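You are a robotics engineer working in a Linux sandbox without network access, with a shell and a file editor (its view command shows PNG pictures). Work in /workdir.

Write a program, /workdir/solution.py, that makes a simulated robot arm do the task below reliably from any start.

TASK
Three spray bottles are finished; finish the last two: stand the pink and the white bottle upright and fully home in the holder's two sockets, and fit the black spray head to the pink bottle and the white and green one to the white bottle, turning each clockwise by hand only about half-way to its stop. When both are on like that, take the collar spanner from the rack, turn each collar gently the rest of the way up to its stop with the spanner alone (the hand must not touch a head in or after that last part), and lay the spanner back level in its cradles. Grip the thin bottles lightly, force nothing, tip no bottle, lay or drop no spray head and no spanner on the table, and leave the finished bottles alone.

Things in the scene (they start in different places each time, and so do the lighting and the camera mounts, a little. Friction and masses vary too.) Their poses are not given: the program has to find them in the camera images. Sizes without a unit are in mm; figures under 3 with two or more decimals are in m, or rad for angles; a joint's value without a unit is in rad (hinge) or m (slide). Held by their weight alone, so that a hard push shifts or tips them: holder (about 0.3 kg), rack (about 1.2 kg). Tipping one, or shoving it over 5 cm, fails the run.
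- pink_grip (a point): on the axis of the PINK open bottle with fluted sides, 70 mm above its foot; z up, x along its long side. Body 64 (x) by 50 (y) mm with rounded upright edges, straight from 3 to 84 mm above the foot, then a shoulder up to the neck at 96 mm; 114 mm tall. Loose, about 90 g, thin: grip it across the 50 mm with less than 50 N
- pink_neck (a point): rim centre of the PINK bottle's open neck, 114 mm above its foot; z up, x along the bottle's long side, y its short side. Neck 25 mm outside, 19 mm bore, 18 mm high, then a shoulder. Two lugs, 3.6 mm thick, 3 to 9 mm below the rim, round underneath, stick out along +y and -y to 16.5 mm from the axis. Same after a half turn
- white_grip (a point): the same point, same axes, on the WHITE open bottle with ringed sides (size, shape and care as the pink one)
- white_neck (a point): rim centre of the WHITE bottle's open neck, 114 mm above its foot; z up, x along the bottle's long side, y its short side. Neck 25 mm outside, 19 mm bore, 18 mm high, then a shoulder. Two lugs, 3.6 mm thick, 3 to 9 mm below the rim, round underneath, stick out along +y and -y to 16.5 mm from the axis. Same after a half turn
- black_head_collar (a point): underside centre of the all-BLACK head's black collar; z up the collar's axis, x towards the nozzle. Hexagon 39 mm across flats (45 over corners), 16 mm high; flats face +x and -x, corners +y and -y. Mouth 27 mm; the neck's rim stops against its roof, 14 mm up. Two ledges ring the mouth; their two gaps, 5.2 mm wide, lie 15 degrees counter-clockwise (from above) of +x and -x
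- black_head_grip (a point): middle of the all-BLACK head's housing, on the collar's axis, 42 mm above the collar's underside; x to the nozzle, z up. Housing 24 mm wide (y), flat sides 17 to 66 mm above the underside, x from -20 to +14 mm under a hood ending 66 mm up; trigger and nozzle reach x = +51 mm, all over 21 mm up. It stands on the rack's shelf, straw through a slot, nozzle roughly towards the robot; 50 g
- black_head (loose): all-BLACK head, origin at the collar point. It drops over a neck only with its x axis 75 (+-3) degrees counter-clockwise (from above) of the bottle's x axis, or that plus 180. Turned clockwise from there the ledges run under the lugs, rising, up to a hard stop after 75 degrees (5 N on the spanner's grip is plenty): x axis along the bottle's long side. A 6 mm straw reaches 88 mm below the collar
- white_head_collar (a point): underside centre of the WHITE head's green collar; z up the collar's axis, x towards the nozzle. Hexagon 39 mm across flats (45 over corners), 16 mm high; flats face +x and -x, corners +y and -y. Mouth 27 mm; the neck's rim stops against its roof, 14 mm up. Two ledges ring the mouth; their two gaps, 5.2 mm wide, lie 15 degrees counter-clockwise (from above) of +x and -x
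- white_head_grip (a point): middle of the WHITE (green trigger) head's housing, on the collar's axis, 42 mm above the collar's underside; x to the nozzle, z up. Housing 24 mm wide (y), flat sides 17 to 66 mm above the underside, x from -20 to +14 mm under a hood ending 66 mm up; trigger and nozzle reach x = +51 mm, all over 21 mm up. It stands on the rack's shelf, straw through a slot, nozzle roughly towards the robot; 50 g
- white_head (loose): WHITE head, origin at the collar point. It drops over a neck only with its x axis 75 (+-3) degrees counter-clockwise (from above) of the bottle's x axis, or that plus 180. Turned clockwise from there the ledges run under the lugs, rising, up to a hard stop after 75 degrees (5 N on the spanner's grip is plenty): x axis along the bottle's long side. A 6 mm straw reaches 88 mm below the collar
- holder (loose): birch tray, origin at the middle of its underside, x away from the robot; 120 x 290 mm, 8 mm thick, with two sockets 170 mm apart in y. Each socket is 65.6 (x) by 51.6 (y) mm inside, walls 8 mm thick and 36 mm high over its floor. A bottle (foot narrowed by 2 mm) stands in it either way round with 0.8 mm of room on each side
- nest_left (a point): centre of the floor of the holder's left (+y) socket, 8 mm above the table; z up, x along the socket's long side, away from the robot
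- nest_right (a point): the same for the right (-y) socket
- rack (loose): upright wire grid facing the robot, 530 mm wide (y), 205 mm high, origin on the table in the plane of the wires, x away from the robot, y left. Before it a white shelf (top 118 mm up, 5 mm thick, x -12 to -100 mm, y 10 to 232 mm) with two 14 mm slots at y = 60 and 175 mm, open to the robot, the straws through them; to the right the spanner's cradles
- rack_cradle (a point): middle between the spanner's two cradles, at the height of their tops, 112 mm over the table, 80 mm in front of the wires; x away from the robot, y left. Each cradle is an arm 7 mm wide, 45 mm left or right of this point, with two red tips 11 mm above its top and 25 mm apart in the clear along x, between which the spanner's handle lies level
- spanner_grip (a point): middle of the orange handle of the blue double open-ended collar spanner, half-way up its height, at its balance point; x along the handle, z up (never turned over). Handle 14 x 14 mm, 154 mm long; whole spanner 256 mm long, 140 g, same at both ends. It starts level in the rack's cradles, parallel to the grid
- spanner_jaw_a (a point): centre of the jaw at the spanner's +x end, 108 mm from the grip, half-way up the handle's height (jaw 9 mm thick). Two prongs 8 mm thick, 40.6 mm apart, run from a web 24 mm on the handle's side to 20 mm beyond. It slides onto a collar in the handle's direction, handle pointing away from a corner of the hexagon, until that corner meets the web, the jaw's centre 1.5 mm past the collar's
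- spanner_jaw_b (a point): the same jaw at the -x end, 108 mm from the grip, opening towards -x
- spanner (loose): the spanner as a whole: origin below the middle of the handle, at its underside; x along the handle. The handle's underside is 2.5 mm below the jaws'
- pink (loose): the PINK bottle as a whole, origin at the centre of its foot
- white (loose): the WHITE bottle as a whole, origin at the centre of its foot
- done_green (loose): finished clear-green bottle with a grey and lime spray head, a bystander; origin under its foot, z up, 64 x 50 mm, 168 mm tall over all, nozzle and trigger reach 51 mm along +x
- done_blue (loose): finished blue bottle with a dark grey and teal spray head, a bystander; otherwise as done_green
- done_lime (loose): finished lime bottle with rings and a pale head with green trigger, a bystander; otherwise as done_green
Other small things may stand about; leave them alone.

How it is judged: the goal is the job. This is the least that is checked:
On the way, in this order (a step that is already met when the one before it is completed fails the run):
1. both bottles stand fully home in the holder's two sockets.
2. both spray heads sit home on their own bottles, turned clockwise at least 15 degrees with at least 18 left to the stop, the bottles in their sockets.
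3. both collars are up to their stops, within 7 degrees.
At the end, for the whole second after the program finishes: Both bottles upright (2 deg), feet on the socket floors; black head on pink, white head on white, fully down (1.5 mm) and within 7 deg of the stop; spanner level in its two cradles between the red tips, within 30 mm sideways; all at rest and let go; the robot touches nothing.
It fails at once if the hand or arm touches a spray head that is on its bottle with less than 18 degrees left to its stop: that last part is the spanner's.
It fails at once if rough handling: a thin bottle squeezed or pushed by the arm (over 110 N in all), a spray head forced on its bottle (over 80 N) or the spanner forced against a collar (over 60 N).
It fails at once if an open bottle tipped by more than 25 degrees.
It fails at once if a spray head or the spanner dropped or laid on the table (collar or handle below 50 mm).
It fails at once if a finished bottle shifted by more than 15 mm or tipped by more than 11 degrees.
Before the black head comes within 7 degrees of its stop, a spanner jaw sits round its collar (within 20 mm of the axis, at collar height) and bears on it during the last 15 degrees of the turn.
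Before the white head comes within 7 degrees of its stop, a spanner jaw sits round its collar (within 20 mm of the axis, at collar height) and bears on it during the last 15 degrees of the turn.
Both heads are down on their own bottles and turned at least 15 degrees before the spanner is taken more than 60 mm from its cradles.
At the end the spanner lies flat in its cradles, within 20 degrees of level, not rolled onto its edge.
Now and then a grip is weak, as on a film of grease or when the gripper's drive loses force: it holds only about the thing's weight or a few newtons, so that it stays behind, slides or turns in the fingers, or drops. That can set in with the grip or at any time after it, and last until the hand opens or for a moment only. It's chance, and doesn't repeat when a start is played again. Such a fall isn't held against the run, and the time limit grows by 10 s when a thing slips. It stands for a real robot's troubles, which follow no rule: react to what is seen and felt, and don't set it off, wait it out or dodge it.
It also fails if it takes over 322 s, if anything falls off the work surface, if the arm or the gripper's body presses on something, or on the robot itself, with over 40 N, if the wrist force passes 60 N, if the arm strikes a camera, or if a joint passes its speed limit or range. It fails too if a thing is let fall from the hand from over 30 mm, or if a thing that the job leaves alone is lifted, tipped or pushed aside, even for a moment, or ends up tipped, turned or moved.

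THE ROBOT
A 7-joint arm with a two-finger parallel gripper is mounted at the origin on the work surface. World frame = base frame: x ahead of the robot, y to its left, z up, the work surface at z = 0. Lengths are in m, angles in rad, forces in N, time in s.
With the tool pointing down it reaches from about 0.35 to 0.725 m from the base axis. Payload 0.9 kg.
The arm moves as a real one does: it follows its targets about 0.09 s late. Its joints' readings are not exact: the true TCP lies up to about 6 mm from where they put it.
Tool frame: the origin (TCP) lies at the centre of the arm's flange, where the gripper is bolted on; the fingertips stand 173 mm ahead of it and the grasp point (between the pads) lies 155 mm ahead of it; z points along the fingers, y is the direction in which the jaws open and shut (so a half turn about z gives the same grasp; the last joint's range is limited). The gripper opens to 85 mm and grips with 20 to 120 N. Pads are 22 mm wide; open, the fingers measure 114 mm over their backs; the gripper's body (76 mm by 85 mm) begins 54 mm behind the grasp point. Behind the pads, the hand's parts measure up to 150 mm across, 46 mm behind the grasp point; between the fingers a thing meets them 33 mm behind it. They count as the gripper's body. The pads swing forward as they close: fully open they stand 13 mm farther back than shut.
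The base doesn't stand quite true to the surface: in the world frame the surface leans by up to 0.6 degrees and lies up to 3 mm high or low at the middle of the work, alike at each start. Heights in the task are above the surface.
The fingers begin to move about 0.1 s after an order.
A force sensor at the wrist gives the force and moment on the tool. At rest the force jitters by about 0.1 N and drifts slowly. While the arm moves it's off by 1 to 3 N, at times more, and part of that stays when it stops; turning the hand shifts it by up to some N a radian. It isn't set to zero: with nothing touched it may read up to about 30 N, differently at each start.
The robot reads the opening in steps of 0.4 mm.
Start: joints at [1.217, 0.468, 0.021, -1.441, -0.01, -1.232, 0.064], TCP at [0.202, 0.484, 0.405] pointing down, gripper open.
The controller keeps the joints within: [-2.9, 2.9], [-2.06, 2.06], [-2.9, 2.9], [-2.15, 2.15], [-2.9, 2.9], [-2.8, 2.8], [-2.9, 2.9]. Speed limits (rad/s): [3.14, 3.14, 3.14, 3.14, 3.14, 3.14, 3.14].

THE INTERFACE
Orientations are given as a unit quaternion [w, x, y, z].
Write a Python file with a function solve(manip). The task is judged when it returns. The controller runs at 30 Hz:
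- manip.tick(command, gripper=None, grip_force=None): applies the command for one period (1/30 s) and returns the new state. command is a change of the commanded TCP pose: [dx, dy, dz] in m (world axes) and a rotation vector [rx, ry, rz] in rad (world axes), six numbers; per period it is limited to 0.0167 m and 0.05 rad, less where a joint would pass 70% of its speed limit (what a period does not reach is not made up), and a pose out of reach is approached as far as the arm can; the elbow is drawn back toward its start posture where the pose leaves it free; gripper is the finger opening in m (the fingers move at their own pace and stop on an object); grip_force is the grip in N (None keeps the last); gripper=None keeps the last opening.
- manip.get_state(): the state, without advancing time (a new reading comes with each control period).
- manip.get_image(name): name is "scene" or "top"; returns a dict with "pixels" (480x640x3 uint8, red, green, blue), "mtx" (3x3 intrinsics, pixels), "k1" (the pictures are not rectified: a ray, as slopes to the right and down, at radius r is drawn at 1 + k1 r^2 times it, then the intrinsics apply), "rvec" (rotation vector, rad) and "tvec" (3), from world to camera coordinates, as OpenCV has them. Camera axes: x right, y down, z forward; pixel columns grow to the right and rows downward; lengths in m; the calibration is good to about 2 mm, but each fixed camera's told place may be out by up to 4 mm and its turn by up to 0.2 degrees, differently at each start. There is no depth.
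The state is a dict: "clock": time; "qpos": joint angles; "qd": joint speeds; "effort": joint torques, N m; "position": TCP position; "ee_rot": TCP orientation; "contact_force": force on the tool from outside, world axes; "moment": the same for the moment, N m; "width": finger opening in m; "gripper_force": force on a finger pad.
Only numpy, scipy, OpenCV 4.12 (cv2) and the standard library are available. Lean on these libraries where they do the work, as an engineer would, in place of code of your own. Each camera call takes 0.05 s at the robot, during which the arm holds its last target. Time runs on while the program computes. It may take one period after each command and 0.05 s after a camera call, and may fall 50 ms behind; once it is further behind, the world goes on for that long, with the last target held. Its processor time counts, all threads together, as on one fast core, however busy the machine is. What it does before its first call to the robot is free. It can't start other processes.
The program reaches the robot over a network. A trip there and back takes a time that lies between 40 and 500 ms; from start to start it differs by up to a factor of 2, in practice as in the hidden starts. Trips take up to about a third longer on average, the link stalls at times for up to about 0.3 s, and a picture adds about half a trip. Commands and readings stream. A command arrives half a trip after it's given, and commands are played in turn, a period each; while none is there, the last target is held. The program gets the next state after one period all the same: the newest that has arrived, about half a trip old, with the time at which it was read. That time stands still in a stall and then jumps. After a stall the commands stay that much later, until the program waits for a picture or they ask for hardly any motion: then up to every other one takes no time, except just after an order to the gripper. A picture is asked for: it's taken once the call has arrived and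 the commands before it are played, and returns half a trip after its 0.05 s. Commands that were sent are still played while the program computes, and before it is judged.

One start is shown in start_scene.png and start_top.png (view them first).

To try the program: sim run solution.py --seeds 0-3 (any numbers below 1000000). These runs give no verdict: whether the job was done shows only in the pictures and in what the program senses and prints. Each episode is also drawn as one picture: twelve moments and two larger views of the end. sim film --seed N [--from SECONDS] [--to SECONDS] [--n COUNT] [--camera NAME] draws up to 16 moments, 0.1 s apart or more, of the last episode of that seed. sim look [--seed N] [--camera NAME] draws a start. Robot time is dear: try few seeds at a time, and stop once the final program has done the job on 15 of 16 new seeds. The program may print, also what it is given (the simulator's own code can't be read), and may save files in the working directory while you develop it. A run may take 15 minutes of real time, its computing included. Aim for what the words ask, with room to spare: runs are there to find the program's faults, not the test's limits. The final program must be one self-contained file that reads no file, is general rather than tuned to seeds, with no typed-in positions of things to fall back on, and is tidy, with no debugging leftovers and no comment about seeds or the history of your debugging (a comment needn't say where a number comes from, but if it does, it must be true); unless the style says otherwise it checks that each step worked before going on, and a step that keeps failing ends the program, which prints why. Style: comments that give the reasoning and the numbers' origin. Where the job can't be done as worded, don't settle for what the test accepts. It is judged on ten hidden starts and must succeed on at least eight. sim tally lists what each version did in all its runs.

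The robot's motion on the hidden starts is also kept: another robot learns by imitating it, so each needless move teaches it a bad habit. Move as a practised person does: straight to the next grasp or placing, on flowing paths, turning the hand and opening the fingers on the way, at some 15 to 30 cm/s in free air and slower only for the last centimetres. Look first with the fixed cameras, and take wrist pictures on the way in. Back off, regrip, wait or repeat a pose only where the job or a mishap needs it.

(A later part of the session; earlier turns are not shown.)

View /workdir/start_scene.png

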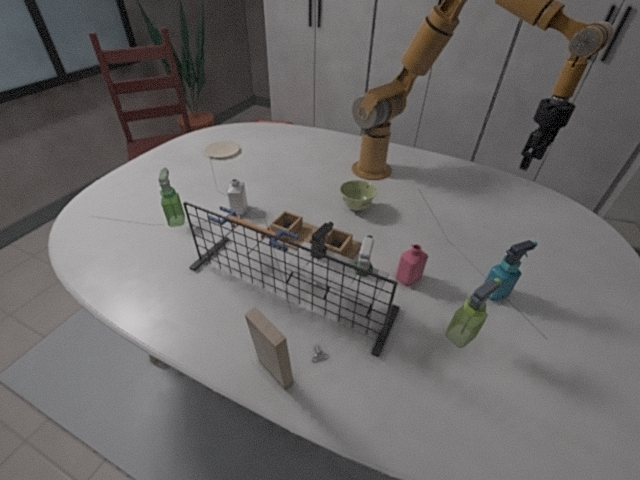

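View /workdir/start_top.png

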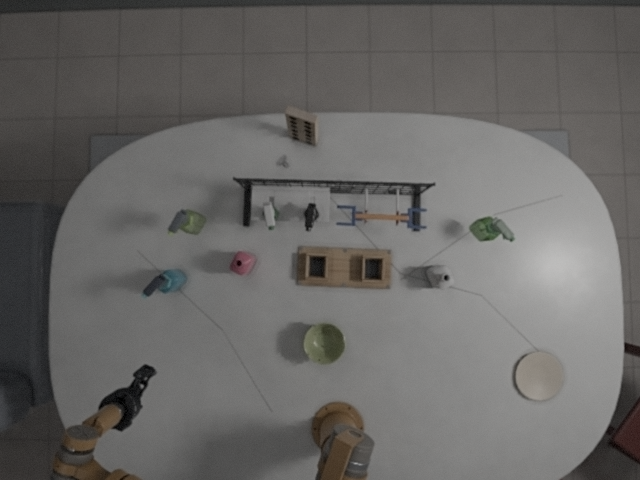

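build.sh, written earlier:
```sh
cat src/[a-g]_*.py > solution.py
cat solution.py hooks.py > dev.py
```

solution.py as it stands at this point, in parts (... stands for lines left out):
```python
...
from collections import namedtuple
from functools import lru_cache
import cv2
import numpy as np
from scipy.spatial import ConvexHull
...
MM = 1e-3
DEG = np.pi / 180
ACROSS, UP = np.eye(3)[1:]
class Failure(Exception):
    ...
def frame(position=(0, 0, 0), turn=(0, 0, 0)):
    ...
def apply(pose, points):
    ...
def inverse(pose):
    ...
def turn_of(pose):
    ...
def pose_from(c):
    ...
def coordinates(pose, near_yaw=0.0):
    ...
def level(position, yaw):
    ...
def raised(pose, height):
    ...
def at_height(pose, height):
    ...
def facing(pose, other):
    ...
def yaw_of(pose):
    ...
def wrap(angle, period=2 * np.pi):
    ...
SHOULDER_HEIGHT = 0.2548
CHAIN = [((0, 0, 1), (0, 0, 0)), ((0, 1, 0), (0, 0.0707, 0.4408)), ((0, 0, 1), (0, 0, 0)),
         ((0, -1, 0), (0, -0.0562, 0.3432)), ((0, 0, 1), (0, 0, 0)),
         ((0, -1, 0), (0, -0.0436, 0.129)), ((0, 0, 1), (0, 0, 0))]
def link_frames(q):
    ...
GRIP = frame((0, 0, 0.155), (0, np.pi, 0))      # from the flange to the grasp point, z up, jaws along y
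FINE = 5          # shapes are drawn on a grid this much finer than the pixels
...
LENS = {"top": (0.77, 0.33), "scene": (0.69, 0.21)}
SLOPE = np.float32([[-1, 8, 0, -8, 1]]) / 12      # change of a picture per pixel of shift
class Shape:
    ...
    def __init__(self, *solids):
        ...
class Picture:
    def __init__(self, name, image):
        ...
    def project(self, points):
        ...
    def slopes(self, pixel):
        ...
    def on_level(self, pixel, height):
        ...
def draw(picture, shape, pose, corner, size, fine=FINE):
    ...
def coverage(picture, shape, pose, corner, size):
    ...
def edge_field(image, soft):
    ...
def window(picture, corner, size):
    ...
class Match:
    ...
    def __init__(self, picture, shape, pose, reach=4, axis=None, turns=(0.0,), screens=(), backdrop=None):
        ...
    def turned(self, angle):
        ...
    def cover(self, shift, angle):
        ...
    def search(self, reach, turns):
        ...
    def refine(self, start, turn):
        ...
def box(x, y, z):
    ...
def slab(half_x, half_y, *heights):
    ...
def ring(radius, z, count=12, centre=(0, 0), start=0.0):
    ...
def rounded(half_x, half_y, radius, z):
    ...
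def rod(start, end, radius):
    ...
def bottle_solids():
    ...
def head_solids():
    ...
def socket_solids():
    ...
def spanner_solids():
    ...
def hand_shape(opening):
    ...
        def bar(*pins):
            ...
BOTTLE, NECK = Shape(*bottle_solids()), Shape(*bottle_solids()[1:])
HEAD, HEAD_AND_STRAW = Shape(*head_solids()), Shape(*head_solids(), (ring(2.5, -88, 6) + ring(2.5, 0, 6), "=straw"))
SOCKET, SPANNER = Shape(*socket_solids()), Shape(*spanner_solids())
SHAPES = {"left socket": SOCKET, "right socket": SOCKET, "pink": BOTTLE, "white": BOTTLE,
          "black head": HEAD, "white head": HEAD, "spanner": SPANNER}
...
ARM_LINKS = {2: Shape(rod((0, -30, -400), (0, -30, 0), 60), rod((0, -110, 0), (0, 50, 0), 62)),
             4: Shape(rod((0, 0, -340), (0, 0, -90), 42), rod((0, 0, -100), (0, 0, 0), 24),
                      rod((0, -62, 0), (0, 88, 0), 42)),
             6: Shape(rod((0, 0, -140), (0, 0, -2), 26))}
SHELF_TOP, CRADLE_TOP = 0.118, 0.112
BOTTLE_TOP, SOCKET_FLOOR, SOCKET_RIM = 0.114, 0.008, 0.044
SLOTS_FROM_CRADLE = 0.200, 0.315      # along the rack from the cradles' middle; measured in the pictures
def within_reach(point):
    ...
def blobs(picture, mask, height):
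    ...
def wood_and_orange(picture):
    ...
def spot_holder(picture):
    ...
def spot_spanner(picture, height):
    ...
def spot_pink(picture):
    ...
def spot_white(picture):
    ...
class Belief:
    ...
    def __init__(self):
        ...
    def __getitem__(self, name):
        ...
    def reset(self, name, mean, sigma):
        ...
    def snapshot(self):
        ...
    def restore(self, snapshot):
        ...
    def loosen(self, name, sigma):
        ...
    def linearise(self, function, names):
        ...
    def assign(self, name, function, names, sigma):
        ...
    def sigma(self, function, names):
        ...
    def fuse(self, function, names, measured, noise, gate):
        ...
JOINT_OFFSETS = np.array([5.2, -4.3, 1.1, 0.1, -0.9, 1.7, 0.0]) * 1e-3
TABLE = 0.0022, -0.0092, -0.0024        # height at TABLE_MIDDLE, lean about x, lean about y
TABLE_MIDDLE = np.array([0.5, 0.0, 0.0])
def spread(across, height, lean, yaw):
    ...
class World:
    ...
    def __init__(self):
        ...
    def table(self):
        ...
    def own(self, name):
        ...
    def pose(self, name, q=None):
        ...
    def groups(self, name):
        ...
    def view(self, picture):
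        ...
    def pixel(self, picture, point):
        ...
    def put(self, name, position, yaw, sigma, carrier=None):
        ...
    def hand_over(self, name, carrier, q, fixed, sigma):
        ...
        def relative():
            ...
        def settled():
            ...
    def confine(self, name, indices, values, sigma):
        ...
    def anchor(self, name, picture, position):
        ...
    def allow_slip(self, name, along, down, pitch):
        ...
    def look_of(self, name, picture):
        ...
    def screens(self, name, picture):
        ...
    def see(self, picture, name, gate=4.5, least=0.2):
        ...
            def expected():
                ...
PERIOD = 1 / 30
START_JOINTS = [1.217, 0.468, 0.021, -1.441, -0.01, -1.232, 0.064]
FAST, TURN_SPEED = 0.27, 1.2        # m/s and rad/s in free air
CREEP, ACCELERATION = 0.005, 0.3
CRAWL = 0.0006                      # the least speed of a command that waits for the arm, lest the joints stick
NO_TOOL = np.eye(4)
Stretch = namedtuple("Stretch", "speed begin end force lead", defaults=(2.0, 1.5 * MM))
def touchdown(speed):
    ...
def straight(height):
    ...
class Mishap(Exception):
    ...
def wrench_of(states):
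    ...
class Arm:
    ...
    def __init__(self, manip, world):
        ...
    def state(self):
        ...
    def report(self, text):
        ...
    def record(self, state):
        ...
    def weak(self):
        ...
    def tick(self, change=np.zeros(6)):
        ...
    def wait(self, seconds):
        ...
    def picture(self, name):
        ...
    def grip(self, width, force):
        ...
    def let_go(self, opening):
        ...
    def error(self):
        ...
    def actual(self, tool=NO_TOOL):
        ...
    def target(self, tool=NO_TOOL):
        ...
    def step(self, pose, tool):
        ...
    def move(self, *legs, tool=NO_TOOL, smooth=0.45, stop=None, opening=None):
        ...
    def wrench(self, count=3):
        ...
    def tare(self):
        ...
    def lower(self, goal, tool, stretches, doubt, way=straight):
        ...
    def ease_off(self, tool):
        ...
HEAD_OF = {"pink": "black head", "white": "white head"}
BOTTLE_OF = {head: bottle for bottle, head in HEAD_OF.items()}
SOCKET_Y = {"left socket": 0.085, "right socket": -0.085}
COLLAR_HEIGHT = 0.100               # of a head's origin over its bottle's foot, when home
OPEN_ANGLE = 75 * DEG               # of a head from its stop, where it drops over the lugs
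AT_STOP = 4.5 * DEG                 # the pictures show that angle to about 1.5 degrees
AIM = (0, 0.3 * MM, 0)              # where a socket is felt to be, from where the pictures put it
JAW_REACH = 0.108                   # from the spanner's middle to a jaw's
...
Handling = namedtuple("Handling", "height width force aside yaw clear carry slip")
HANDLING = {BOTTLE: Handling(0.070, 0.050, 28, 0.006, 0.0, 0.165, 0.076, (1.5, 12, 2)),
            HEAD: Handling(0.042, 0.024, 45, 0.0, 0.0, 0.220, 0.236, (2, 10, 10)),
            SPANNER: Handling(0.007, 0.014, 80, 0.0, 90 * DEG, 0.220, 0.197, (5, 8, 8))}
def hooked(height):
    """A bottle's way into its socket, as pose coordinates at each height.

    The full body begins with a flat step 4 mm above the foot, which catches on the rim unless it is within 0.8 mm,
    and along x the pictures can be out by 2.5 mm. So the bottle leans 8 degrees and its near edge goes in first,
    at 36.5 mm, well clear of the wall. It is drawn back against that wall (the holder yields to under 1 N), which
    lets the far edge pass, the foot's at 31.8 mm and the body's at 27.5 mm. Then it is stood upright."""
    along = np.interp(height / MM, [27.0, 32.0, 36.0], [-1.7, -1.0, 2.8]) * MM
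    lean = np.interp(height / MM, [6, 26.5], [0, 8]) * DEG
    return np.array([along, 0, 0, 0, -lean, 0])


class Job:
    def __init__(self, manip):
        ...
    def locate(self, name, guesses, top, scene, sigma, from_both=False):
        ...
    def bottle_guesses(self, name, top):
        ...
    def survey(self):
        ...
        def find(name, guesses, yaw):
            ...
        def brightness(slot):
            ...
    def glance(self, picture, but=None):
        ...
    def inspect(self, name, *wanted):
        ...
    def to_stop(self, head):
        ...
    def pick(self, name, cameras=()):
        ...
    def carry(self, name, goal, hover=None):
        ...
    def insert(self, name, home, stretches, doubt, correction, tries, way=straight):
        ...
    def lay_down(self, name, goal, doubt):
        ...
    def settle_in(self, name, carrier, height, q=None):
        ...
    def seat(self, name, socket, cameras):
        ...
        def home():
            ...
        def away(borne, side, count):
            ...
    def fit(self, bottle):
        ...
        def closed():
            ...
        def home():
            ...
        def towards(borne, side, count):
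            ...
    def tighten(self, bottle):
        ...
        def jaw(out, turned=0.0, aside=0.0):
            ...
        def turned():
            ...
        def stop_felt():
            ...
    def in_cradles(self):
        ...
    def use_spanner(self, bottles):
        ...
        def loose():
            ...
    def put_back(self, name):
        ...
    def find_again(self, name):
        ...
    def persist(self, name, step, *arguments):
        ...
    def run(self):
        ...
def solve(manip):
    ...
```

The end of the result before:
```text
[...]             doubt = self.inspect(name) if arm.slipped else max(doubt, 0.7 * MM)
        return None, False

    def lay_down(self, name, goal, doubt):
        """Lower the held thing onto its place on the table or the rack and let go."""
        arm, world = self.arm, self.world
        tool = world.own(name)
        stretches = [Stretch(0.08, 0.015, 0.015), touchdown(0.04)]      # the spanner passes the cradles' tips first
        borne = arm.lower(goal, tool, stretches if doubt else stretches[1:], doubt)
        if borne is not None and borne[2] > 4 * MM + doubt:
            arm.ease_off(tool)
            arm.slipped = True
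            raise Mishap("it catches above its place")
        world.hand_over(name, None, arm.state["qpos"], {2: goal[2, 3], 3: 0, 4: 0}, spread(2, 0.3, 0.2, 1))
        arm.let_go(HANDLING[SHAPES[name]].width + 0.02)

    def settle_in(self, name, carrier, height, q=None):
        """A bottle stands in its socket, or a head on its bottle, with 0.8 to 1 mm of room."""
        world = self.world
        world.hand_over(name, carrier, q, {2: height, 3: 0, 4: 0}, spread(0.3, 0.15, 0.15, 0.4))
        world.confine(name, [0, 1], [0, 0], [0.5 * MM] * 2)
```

```bash
cd /workdir && export OMP_NUM_THREADS=1 && sed -i 's/can be out by 2.5 mm. So the bottle leans 8 degrees and its near edge goes in first,/can be out by 2 mm. So the bottle leans 8 degrees and its near edge goes in first,/' src/g_task.py && sh build.sh && sim run solution.py --seeds 100-103
```

```text
seed 100: ran (79.33 s, 2.53 s of it while the program computed)
  peaks (forces smoothed over 0.04 s; joint_speed as a share of its limit): {'wrist_N': 13.92, 'joint_speed': 0.52}
  printed:
     13.2 s  pink: felt to stand in the left socket
     24.5 s  white: felt to stand in the right socket
     36.5 s  white head: felt to go home, 38 degrees left to its stop
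     48.8 s  black head: felt to go home, 36 degrees left to its stop
     59.8 s  white head: stop felt after 44 degrees of the spanner
     69.4 s  black head: stop felt after 44 degrees of the spanner
     77.9 s  done: the spanner is in its cradles; degrees left to the stops: black head 0.1, white head -0.6
seed 101: ran (88.43 s, 2.45 s of it while the program computed)
  peaks (forces smoothed over 0.04 s; joint_speed as a share of its limit): {'wrist_N': 16.18, 'joint_speed': 0.51}
  printed:
      5.9 s  pink: the grip is weak
     20.1 s  pink: felt to stand in the left socket
     32.3 s  white: felt to stand in the right socket
     45.1 s  black head: felt to go home, 37 degrees left to its stop
     57.7 s  white head: felt to go home, 37 degrees left to its stop
     68.5 s  white head: stop felt after 44 degrees of the spanner
     78.5 s  black head: stop felt after 44 degrees of the spanner
     86.9 s  done: the spanner is in its cradles; degrees left to the stops: black head 0.8, white head -1.2
seed 102: ran (78.46 s, 2.66 s of it while the program computed)
  peaks (forces smoothed over 0.04 s; joint_speed as a share of its limit): {'wrist_N': 11.51, 'joint_speed': 0.52}
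  printed:
     13.1 s  white: felt to stand in the left socket
     24.6 s  pink: felt to stand in the right socket
     36.6 s  black head: felt to go home, 37 degrees left to its stop
     48.1 s  white head: felt to go home, 38 degrees left to its stop
     59.1 s  black head: stop felt after 45 degrees of the spanner
     68.8 s  white head: stop felt after 46 degrees of the spanner
     77.0 s  done: the spanner is in its cradles; degrees left to the stops: black head 0.5, white head -0.8
seed 103: ran (80.69 s, 2.62 s of it while the program computed)
  peaks (forces smoothed over 0.04 s; joint_speed as a share of its limit): {'wrist_N': 18.15, 'joint_speed': 0.52}
  printed:
     13.2 s  white: felt to stand in the left socket
     24.9 s  pink: felt to stand in the right socket
     36.9 s  black head: felt to go home, 37 degrees left to its stop
     49.4 s  white head: felt to go home, 37 degrees left to its stop
     60.5 s  black head: stop felt after 45 degrees of the spanner
     70.6 s  white head: stop felt after 46 degrees of the spanner
     79.2 s  done: the spanner is in its cradles; degrees left to the stops: black head -0.3, white head 0.2
seed 100 drawn, picture: /workdir/pics/film_120_100.png
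seed 101 drawn, picture: /workdir/pics/film_120_101.png
seed 102 drawn, picture: /workdir/pics/film_120_102.png
seed 103 drawn, picture: /workdir/pics/film_120_103.png
4 run
```

View /workdir/pics/film_120_101.png

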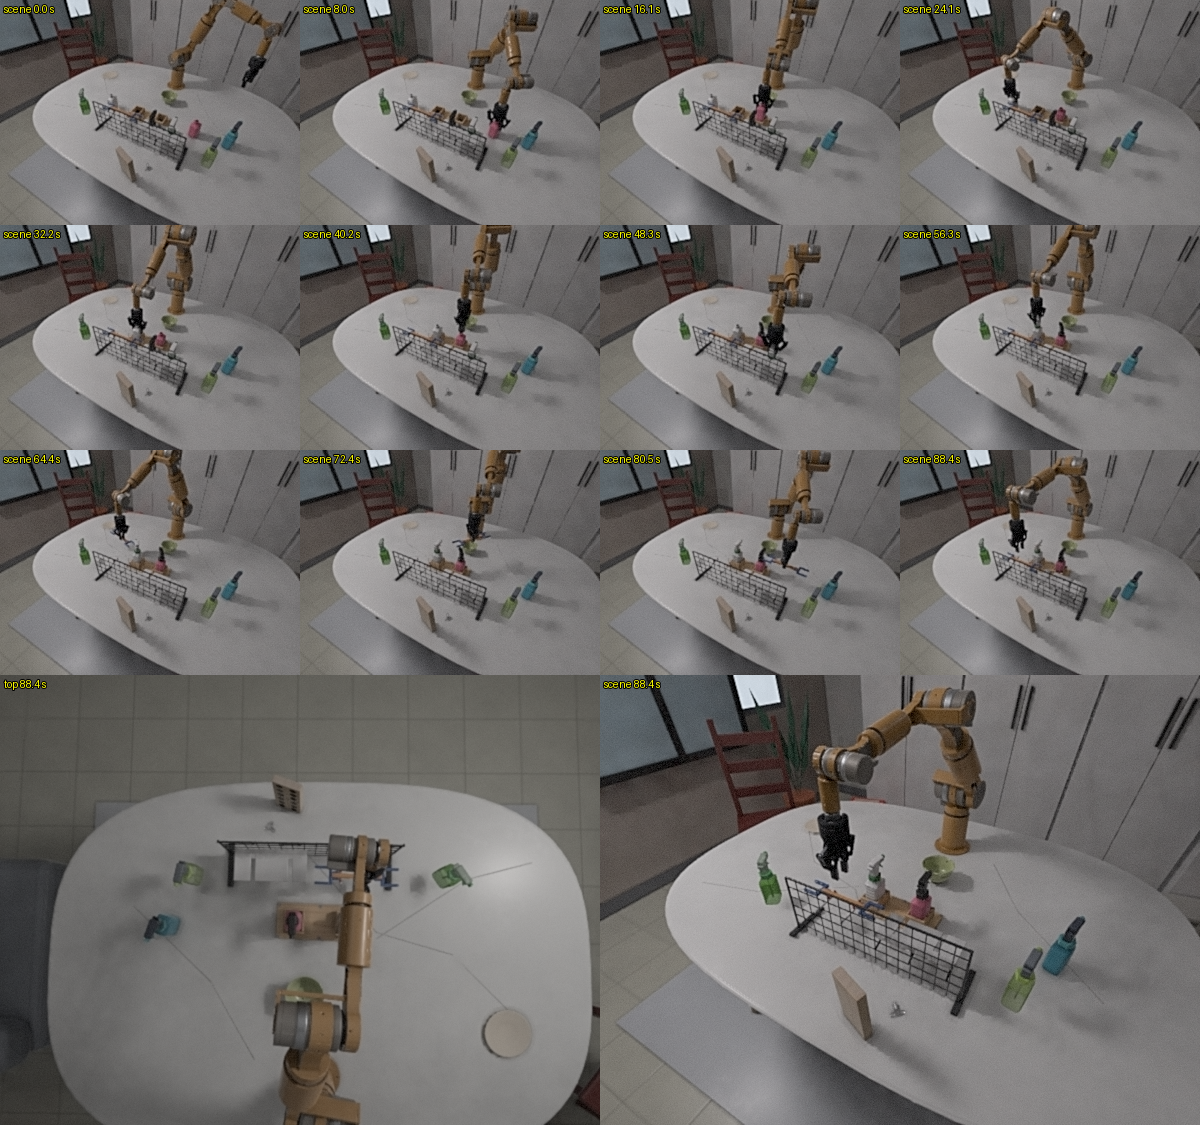

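```bash
cd /workdir && export OMP_NUM_THREADS=1 && sim run solution.py --seeds 104-107 | grep -v "drawn\|printed"
```

```text
seed 104: ran (81.43 s, 2.42 s of it while the program computed)
  peaks (forces smoothed over 0.04 s; joint_speed as a share of its limit): {'wrist_N': 15.76, 'joint_speed': 0.51}
     13.4 s  white: felt to stand in the left socket
     25.9 s  pink: felt to stand in the right socket
     38.5 s  white head: felt to go home, 36 degrees left to its stop
     50.4 s  black head: felt to go home, 38 degrees left to its stop
     61.5 s  black head: stop felt after 45 degrees of the spanner
     71.6 s  white head: stop felt after 46 degrees of the spanner
     80.0 s  done: the spanner is in its cradles; degrees left to the stops: black head -0.4, white head -1.1
seed 105: ran (82.17 s, 2.93 s of it while the program computed)
  peaks (forces smoothed over 0.04 s; joint_speed as a share of its limit): {'wrist_N': 16.93, 'joint_speed': 0.52}
     14.2 s  pink: felt to stand in the left socket
     27.2 s  white: felt to stand in the right socket
     39.5 s  black head: felt to go home, 36 degrees left to its stop
     51.3 s  white head: felt to go home, 36 degrees left to its stop
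     61.9 s  white head: stop felt after 44 degrees of the spanner
     72.0 s  black head: stop felt after 45 degrees of the spanner
     80.7 s  done: the spanner is in its cradles; degrees left to the stops: black head 0.3, white head -1.2
seed 106: ran (89.37 s, 2.85 s of it while the program computed)
  peaks (forces smoothed over 0.04 s; joint_speed as a share of its limit): {'wrist_N': 18.63, 'joint_speed': 0.51}
     15.8 s  pink: felt to stand in the left socket
     29.1 s  white: felt to stand in the right socket
     43.2 s  white head: felt to go home, 38 degrees left to its stop
     56.3 s  black head: felt to go home, 37 degrees left to its stop
     68.1 s  white head: stop felt after 44 degrees of the spanner
     78.7 s  black head: stop felt after 47 degrees of the spanner
     87.9 s  done: the spanner is in its cradles; degrees left to the stops: black head 0.1, white head -0.3
seed 107: ran (87.82 s, 2.8 s of it while the program computed)
  peaks (forces smoothed over 0.04 s; joint_speed as a share of its limit): {'wrist_N': 14.48, 'joint_speed': 0.51}
     13.8 s  white: felt to stand in the left socket
     25.2 s  pink: felt to stand in the right socket
     29.4 s  black head: it has slipped out of the fingers
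     45.1 s  black head: felt to go home, 37 degrees left to its stop
     56.7 s  white head: felt to go home, 37 degrees left to its stop
     67.9 s  black head: stop felt after 45 degrees of the spanner
     77.8 s  white head: stop felt after 47 degrees of the spanner
     86.4 s  done: the spanner is in its cradles; degrees left to the stops: black head -0.7, white head -0.6
4 run
```

```bash
cd /workdir && export OMP_NUM_THREADS=1 && sim run solution.py --seeds 108-111 | grep -v "drawn\|printed"; sim film --seed 107 --from 27.5 --to 38 --n 12
```

```text
seed 108: ran (83.18 s, 2.88 s of it while the program computed)
  peaks (forces smoothed over 0.04 s; joint_speed as a share of its limit): {'wrist_N': 20.78, 'joint_speed': 0.51}
     14.4 s  pink: felt to stand in the left socket
     26.6 s  white: felt to stand in the right socket
     39.4 s  black head: felt to go home, 36 degrees left to its stop
     51.3 s  white head: felt to go home, 37 degrees left to its stop
     62.5 s  white head: stop felt after 44 degrees of the spanner
     72.7 s  black head: stop felt after 46 degrees of the spanner
     81.7 s  done: the spanner is in its cradles; degrees left to the stops: black head -0.9, white head -0.3
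seed 109: ran (81.73 s, 2.62 s of it while the program computed)
  peaks (forces smoothed over 0.04 s; joint_speed as a share of its limit): {'wrist_N': 20.99, 'joint_speed': 0.52}
     14.1 s  pink: felt to stand in the left socket
     26.5 s  white: felt to stand in the right socket
     38.8 s  black head: felt to go home, 37 degrees left to its stop
     50.4 s  white head: felt to go home, 37 degrees left to its stop
     61.4 s  white head: stop felt after 46 degrees of the spanner
     71.6 s  black head: stop felt after 47 degrees of the spanner
     80.3 s  done: the spanner is in its cradles; degrees left to the stops: black head -0.7, white head -0.9
seed 110: ran (92.45 s, 2.93 s of it while the program computed)
  peaks (forces smoothed over 0.04 s; joint_speed as a share of its limit): {'wrist_N': 21.35, 'joint_speed': 0.51}
     15.5 s  pink: felt to stand in the left socket
     28.1 s  white: felt to stand in the right socket
     35.8 s  white head: it has shifted by 4 mm in the fingers
     46.9 s  white head: felt to go home, 37 degrees left to its stop
     59.8 s  black head: felt to go home, 37 degrees left to its stop
     71.3 s  white head: stop felt after 45 degrees of the spanner
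     81.8 s  black head: stop felt after 46 degrees of the spanner
     90.9 s  done: the spanner is in its cradles; degrees left to the stops: black head 0.9, white head -1.0
seed 111: ran (83.71 s, 2.77 s of it while the program computed)
  peaks (forces smoothed over 0.04 s; joint_speed as a share of its limit): {'wrist_N': 19.06, 'joint_speed': 0.52}
     13.0 s  white: felt to stand in the left socket
     24.3 s  pink: felt to stand in the right socket
     36.1 s  white head: felt to go home, 37 degrees left to its stop
     41.3 s  black head: it has shifted by 3 mm in the fingers
     51.0 s  black head: felt to go home, 37 degrees left to its stop
     61.6 s  black head: stop felt after 45 degrees of the spanner
     72.3 s  white head: stop felt after 52 degrees of the spanner
     82.2 s  done: the spanner is in its cradles; degrees left to the stops: black head 0.1, white head 2.2
4 run
picture: /workdir/pics/part_5_107.png
```

View /workdir/pics/part_5_107.png

```bash
cd /workdir && export OMP_NUM_THREADS=1 && sim run solution.py --seeds 112-115 | grep -v "drawn\|printed"; sim tally | tail -3
```

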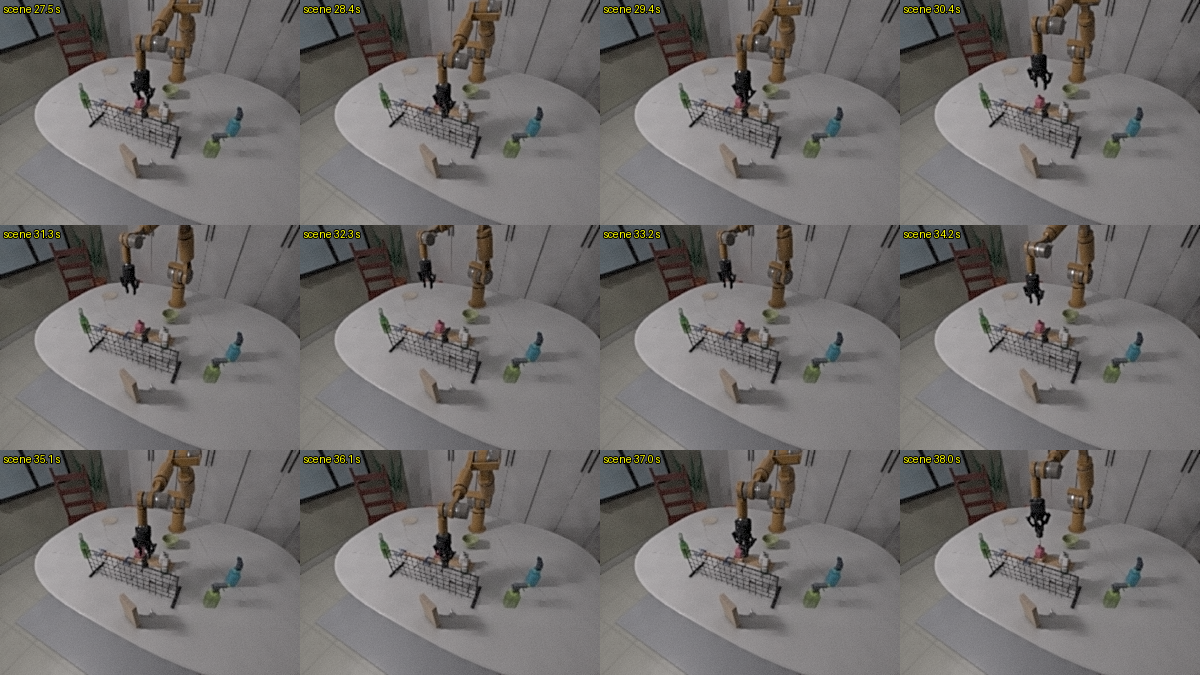

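```text
seed 112: ran (81.03 s, 2.64 s of it while the program computed)
  peaks (forces smoothed over 0.04 s; joint_speed as a share of its limit): {'wrist_N': 18.07, 'joint_speed': 0.52}
     13.3 s  white: felt to stand in the left socket
     25.7 s  pink: felt to stand in the right socket
     37.8 s  black head: felt to go home, 38 degrees left to its stop
     49.8 s  white head: felt to go home, 36 degrees left to its stop
     61.2 s  black head: stop felt after 46 degrees of the spanner
     71.1 s  white head: stop felt after 46 degrees of the spanner
     79.6 s  done: the spanner is in its cradles; degrees left to the stops: black head -0.2, white head -0.4
seed 113: ran (95.33 s, 2.77 s of it while the program computed)
  peaks (forces smoothed over 0.04 s; joint_speed as a share of its limit): {'wrist_N': 25.08, 'joint_speed': 0.52}
     14.3 s  white: felt to stand in the left socket
     26.9 s  pink: felt to stand in the right socket
     36.2 s  white head: it caught 14 mm above home
     42.6 s  white head: felt to go home, 37 degrees left to its stop
     46.4 s  black head: it has slipped out of the fingers
     63.9 s  black head: felt to go home, 37 degrees left to its stop
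     75.2 s  black head: stop felt after 46 degrees of the spanner
     85.1 s  white head: stop felt after 44 degrees of the spanner
     93.9 s  done: the spanner is in its cradles; degrees left to the stops: black head 0.1, white head -1.1
seed 114: ran (89.51 s, 3.28 s of it while the program computed)
  peaks (forces smoothed over 0.04 s; joint_speed as a share of its limit): {'wrist_N': 11.24, 'joint_speed': 0.51}
      5.6 s  white: the grip is weak
     15.1 s  white: felt to stand in the left socket
     26.9 s  pink: felt to stand in the right socket
     39.3 s  white head: felt to go home, 37 degrees left to its stop
     50.9 s  black head: felt to go home, 37 degrees left to its stop
     54.5 s  spanner: it has slipped out of the fingers
     70.1 s  black head: stop felt after 45 degrees of the spanner
     79.8 s  white head: stop felt after 45 degrees of the spanner
     88.1 s  done: the spanner is in its cradles; degrees left to the stops: black head -0.1, white head -0.0
seed 115: ran (87.68 s, 2.81 s of it while the program computed)
  peaks (forces smoothed over 0.04 s; joint_speed as a share of its limit): {'wrist_N': 21.03, 'joint_speed': 0.51}
     15.2 s  pink: felt to stand in the left socket
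     28.5 s  white: felt to stand in the right socket
     42.1 s  white head: felt to go home, 37 degrees left to its stop
     55.2 s  black head: felt to go home, 37 degrees left to its stop
     66.6 s  white head: stop felt after 45 degrees of the spanner
     77.0 s  black head: stop felt after 46 degrees of the spanner
     86.2 s  done: the spanner is in its cradles; degrees left to the stops: black head -0.9, white head -0.9
4 run
version 22, exp.py: 1 runs, on seeds 23; peak wrist force 21 N, highest fall 0 mm, largest shift of a thing to be left alone 3 mm
version 23, exp.py: 4 runs, on seeds 5,12,22-23; peak wrist force 24 N, highest fall 0 mm, largest shift of a thing to be left alone 3 mm
version 24, solution.py as it stands: 16 runs, on seeds 100-115; peak wrist force 25 N, highest fall 0 mm, largest shift of a thing to be left alone 3 mm
```

```bash
cd /workdir && python3 - <<'E'
import cv2,glob,numpy as np
T=[]
for s in range(100,116):
    f=sorted(glob.glob(f'pics/film_*_{s}.png'))[-1];im=cv2.imread(f)
    top=im[675:,:600][135:295,200:430];sc=im[675:,600:][140:300,160:390]
    t=cv2.resize(np.hstack([top,sc]),None,fx=2,fy=2,interpolation=cv2.INTER_CUBIC);t=(255*(t/215.).clip(0,1)**.8).astype(np.uint8)
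    cv2.putText(t,str(s),(4,22),0,.8,(0,0,255),2);T.append(t)
for k in (0,1):
    cv2.imwrite(f'pics/end{k}.png',np.vstack([np.hstack(T[8*k+i:8*k+i+2]) for i in range(0,8,2)]))
E
grep -n -i "seed\|debug\|note(\|TODO\|open(" solution.py; wc -l solution.py
```

View /workdir/pics/end0.png

View /workdir/pics/end1.png

```text
1360 solution.py
```

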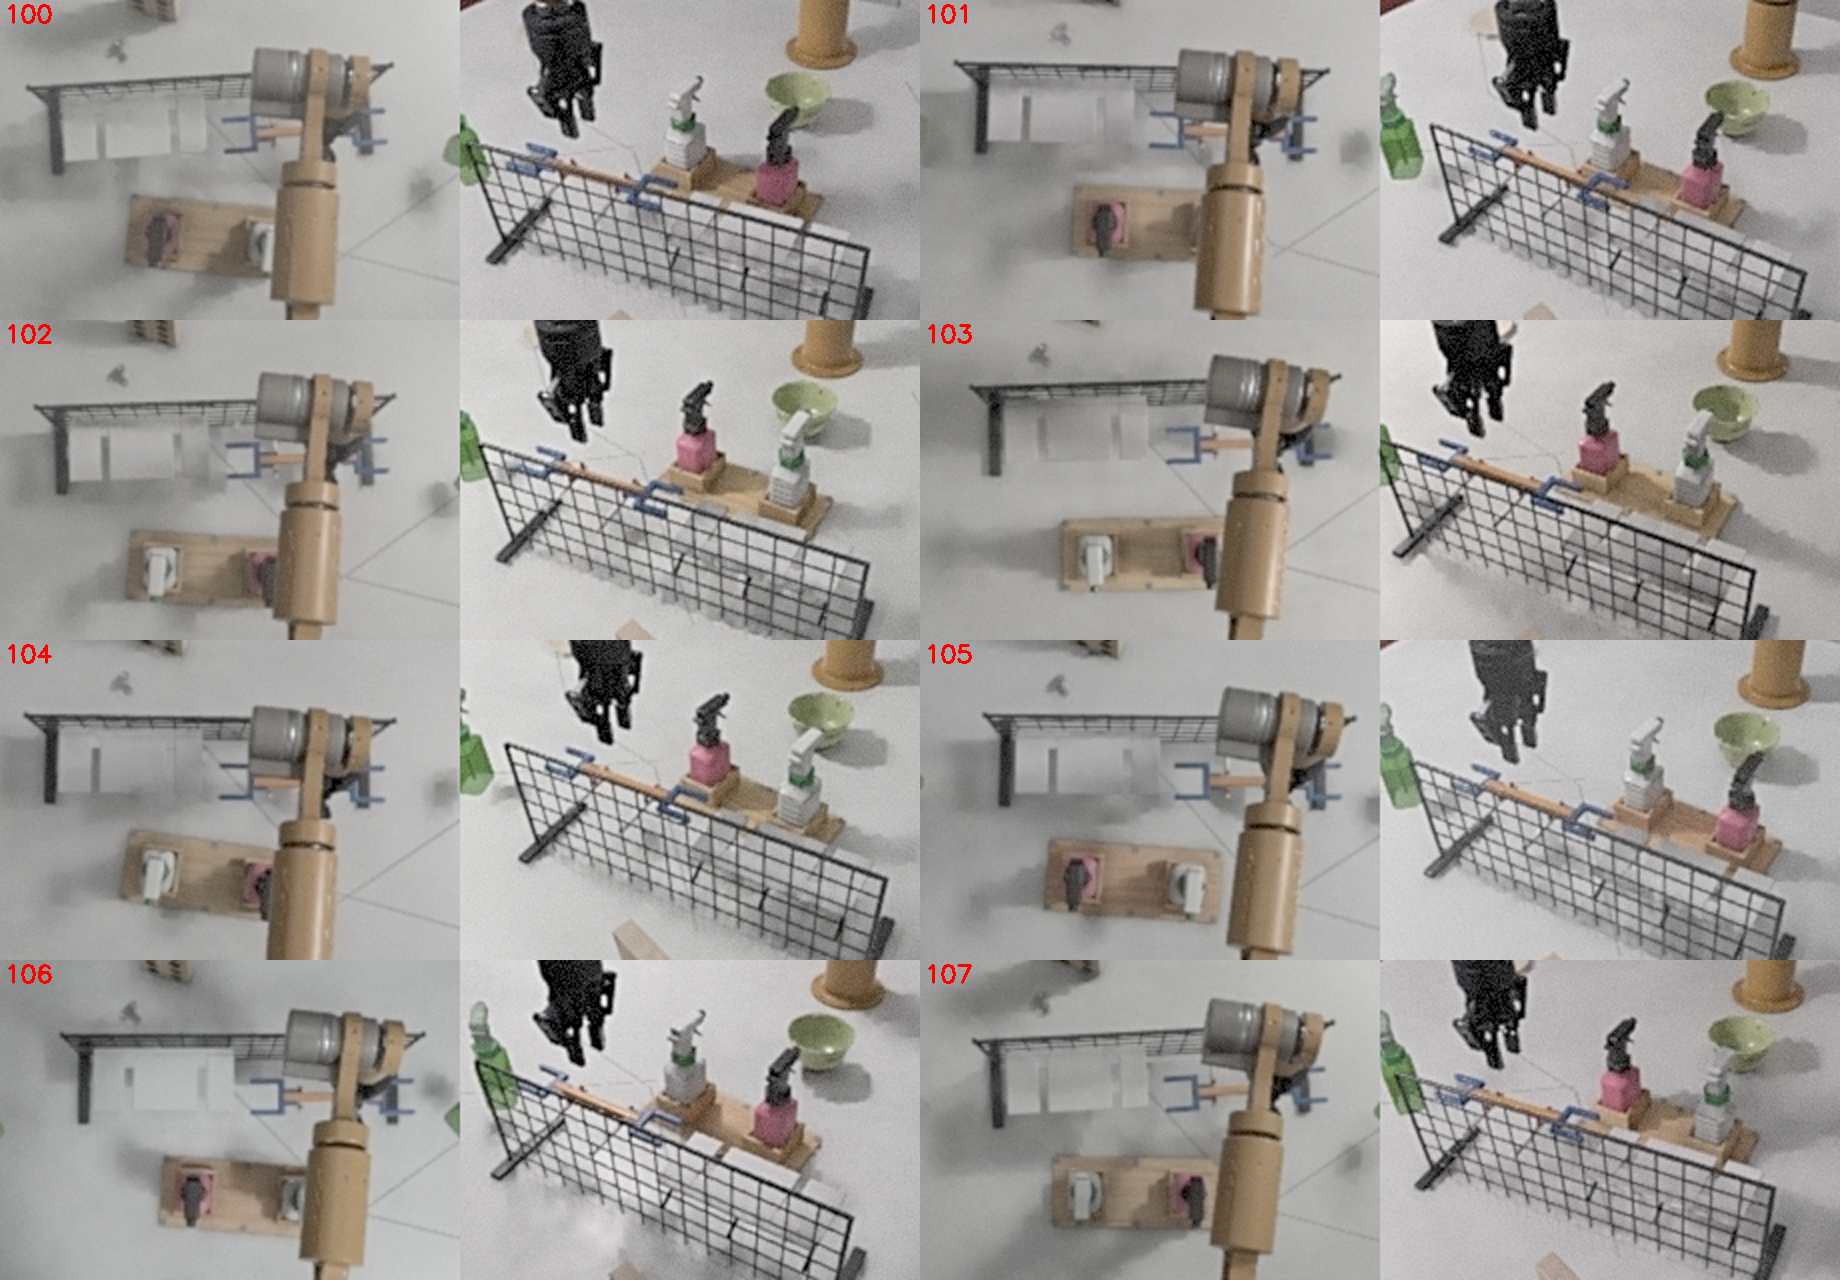

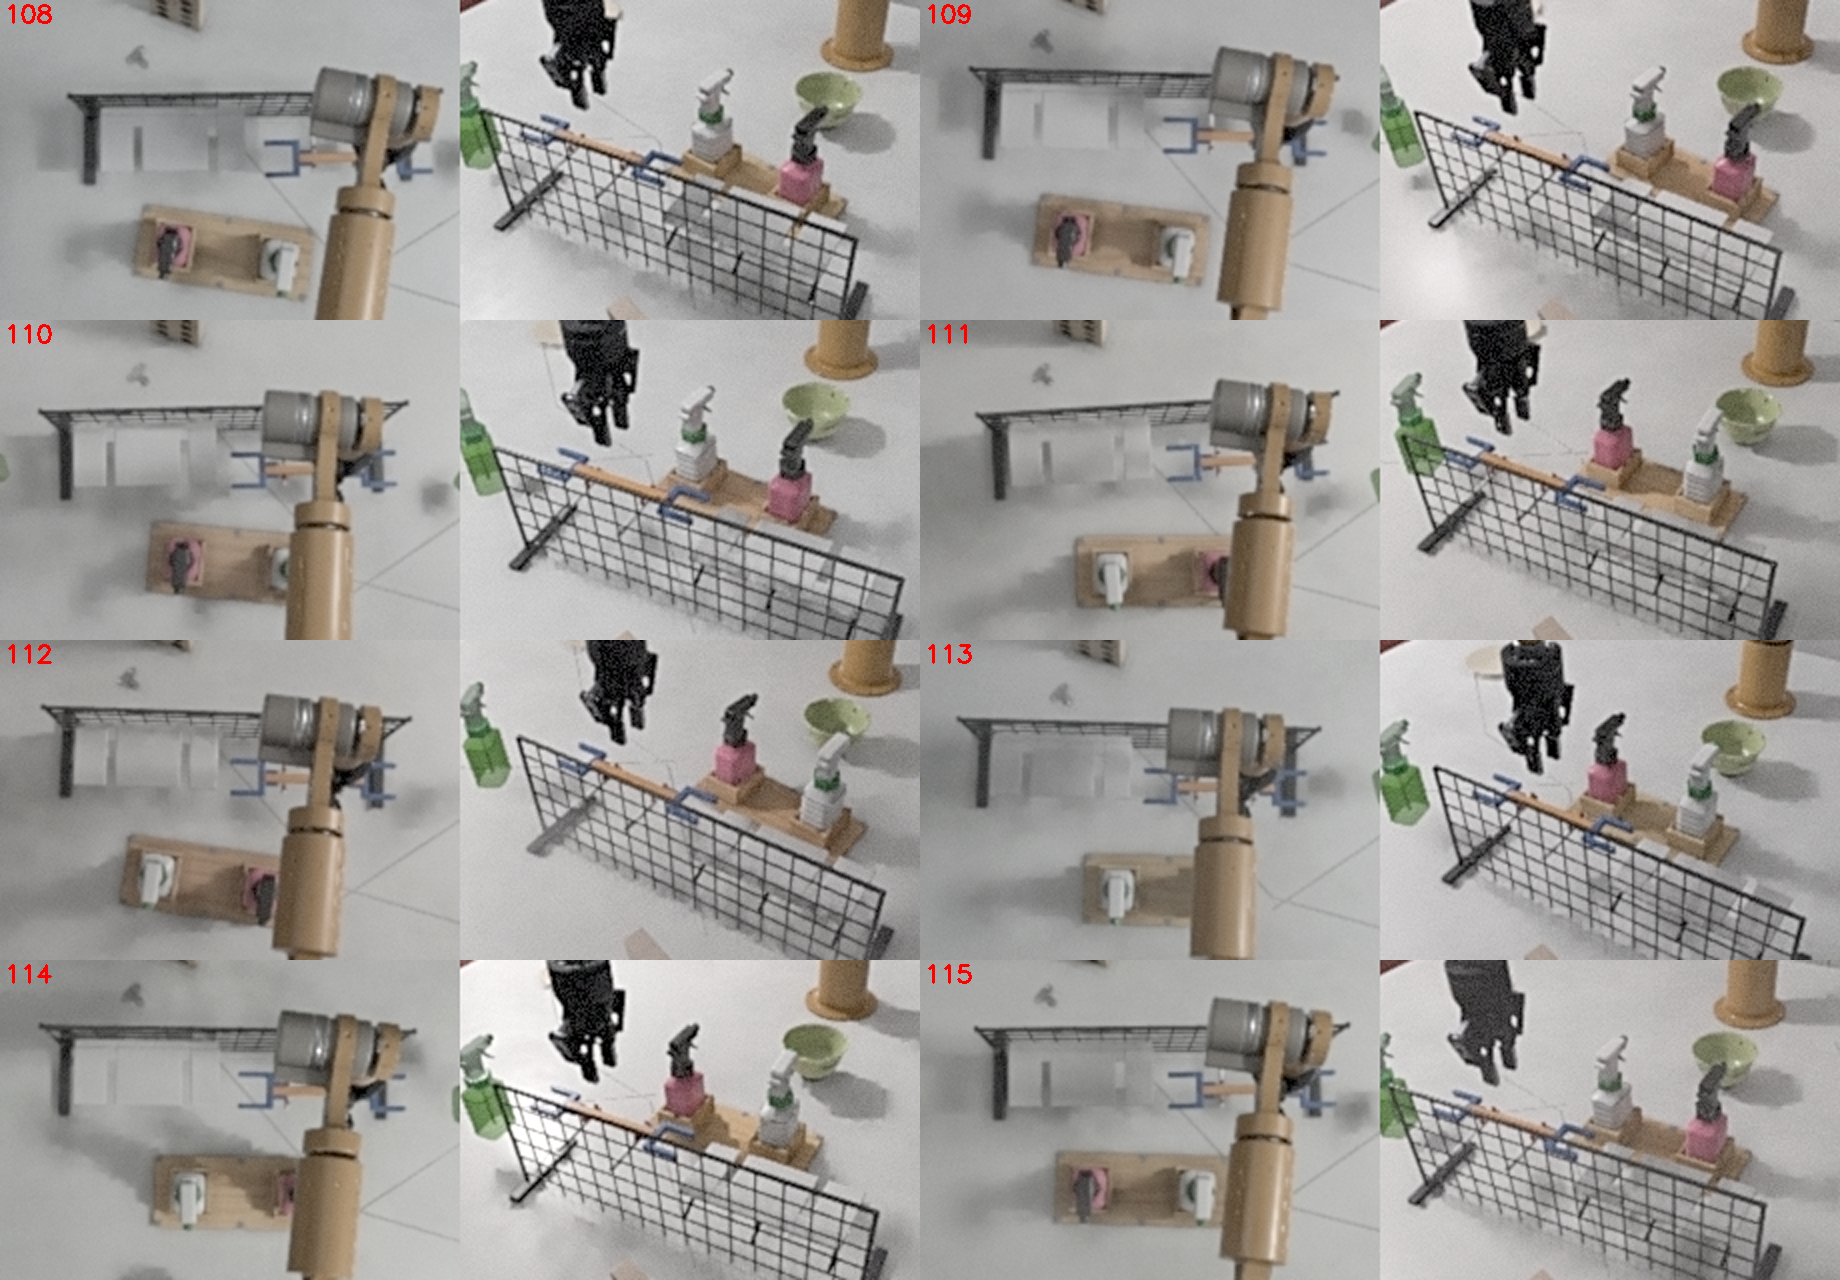

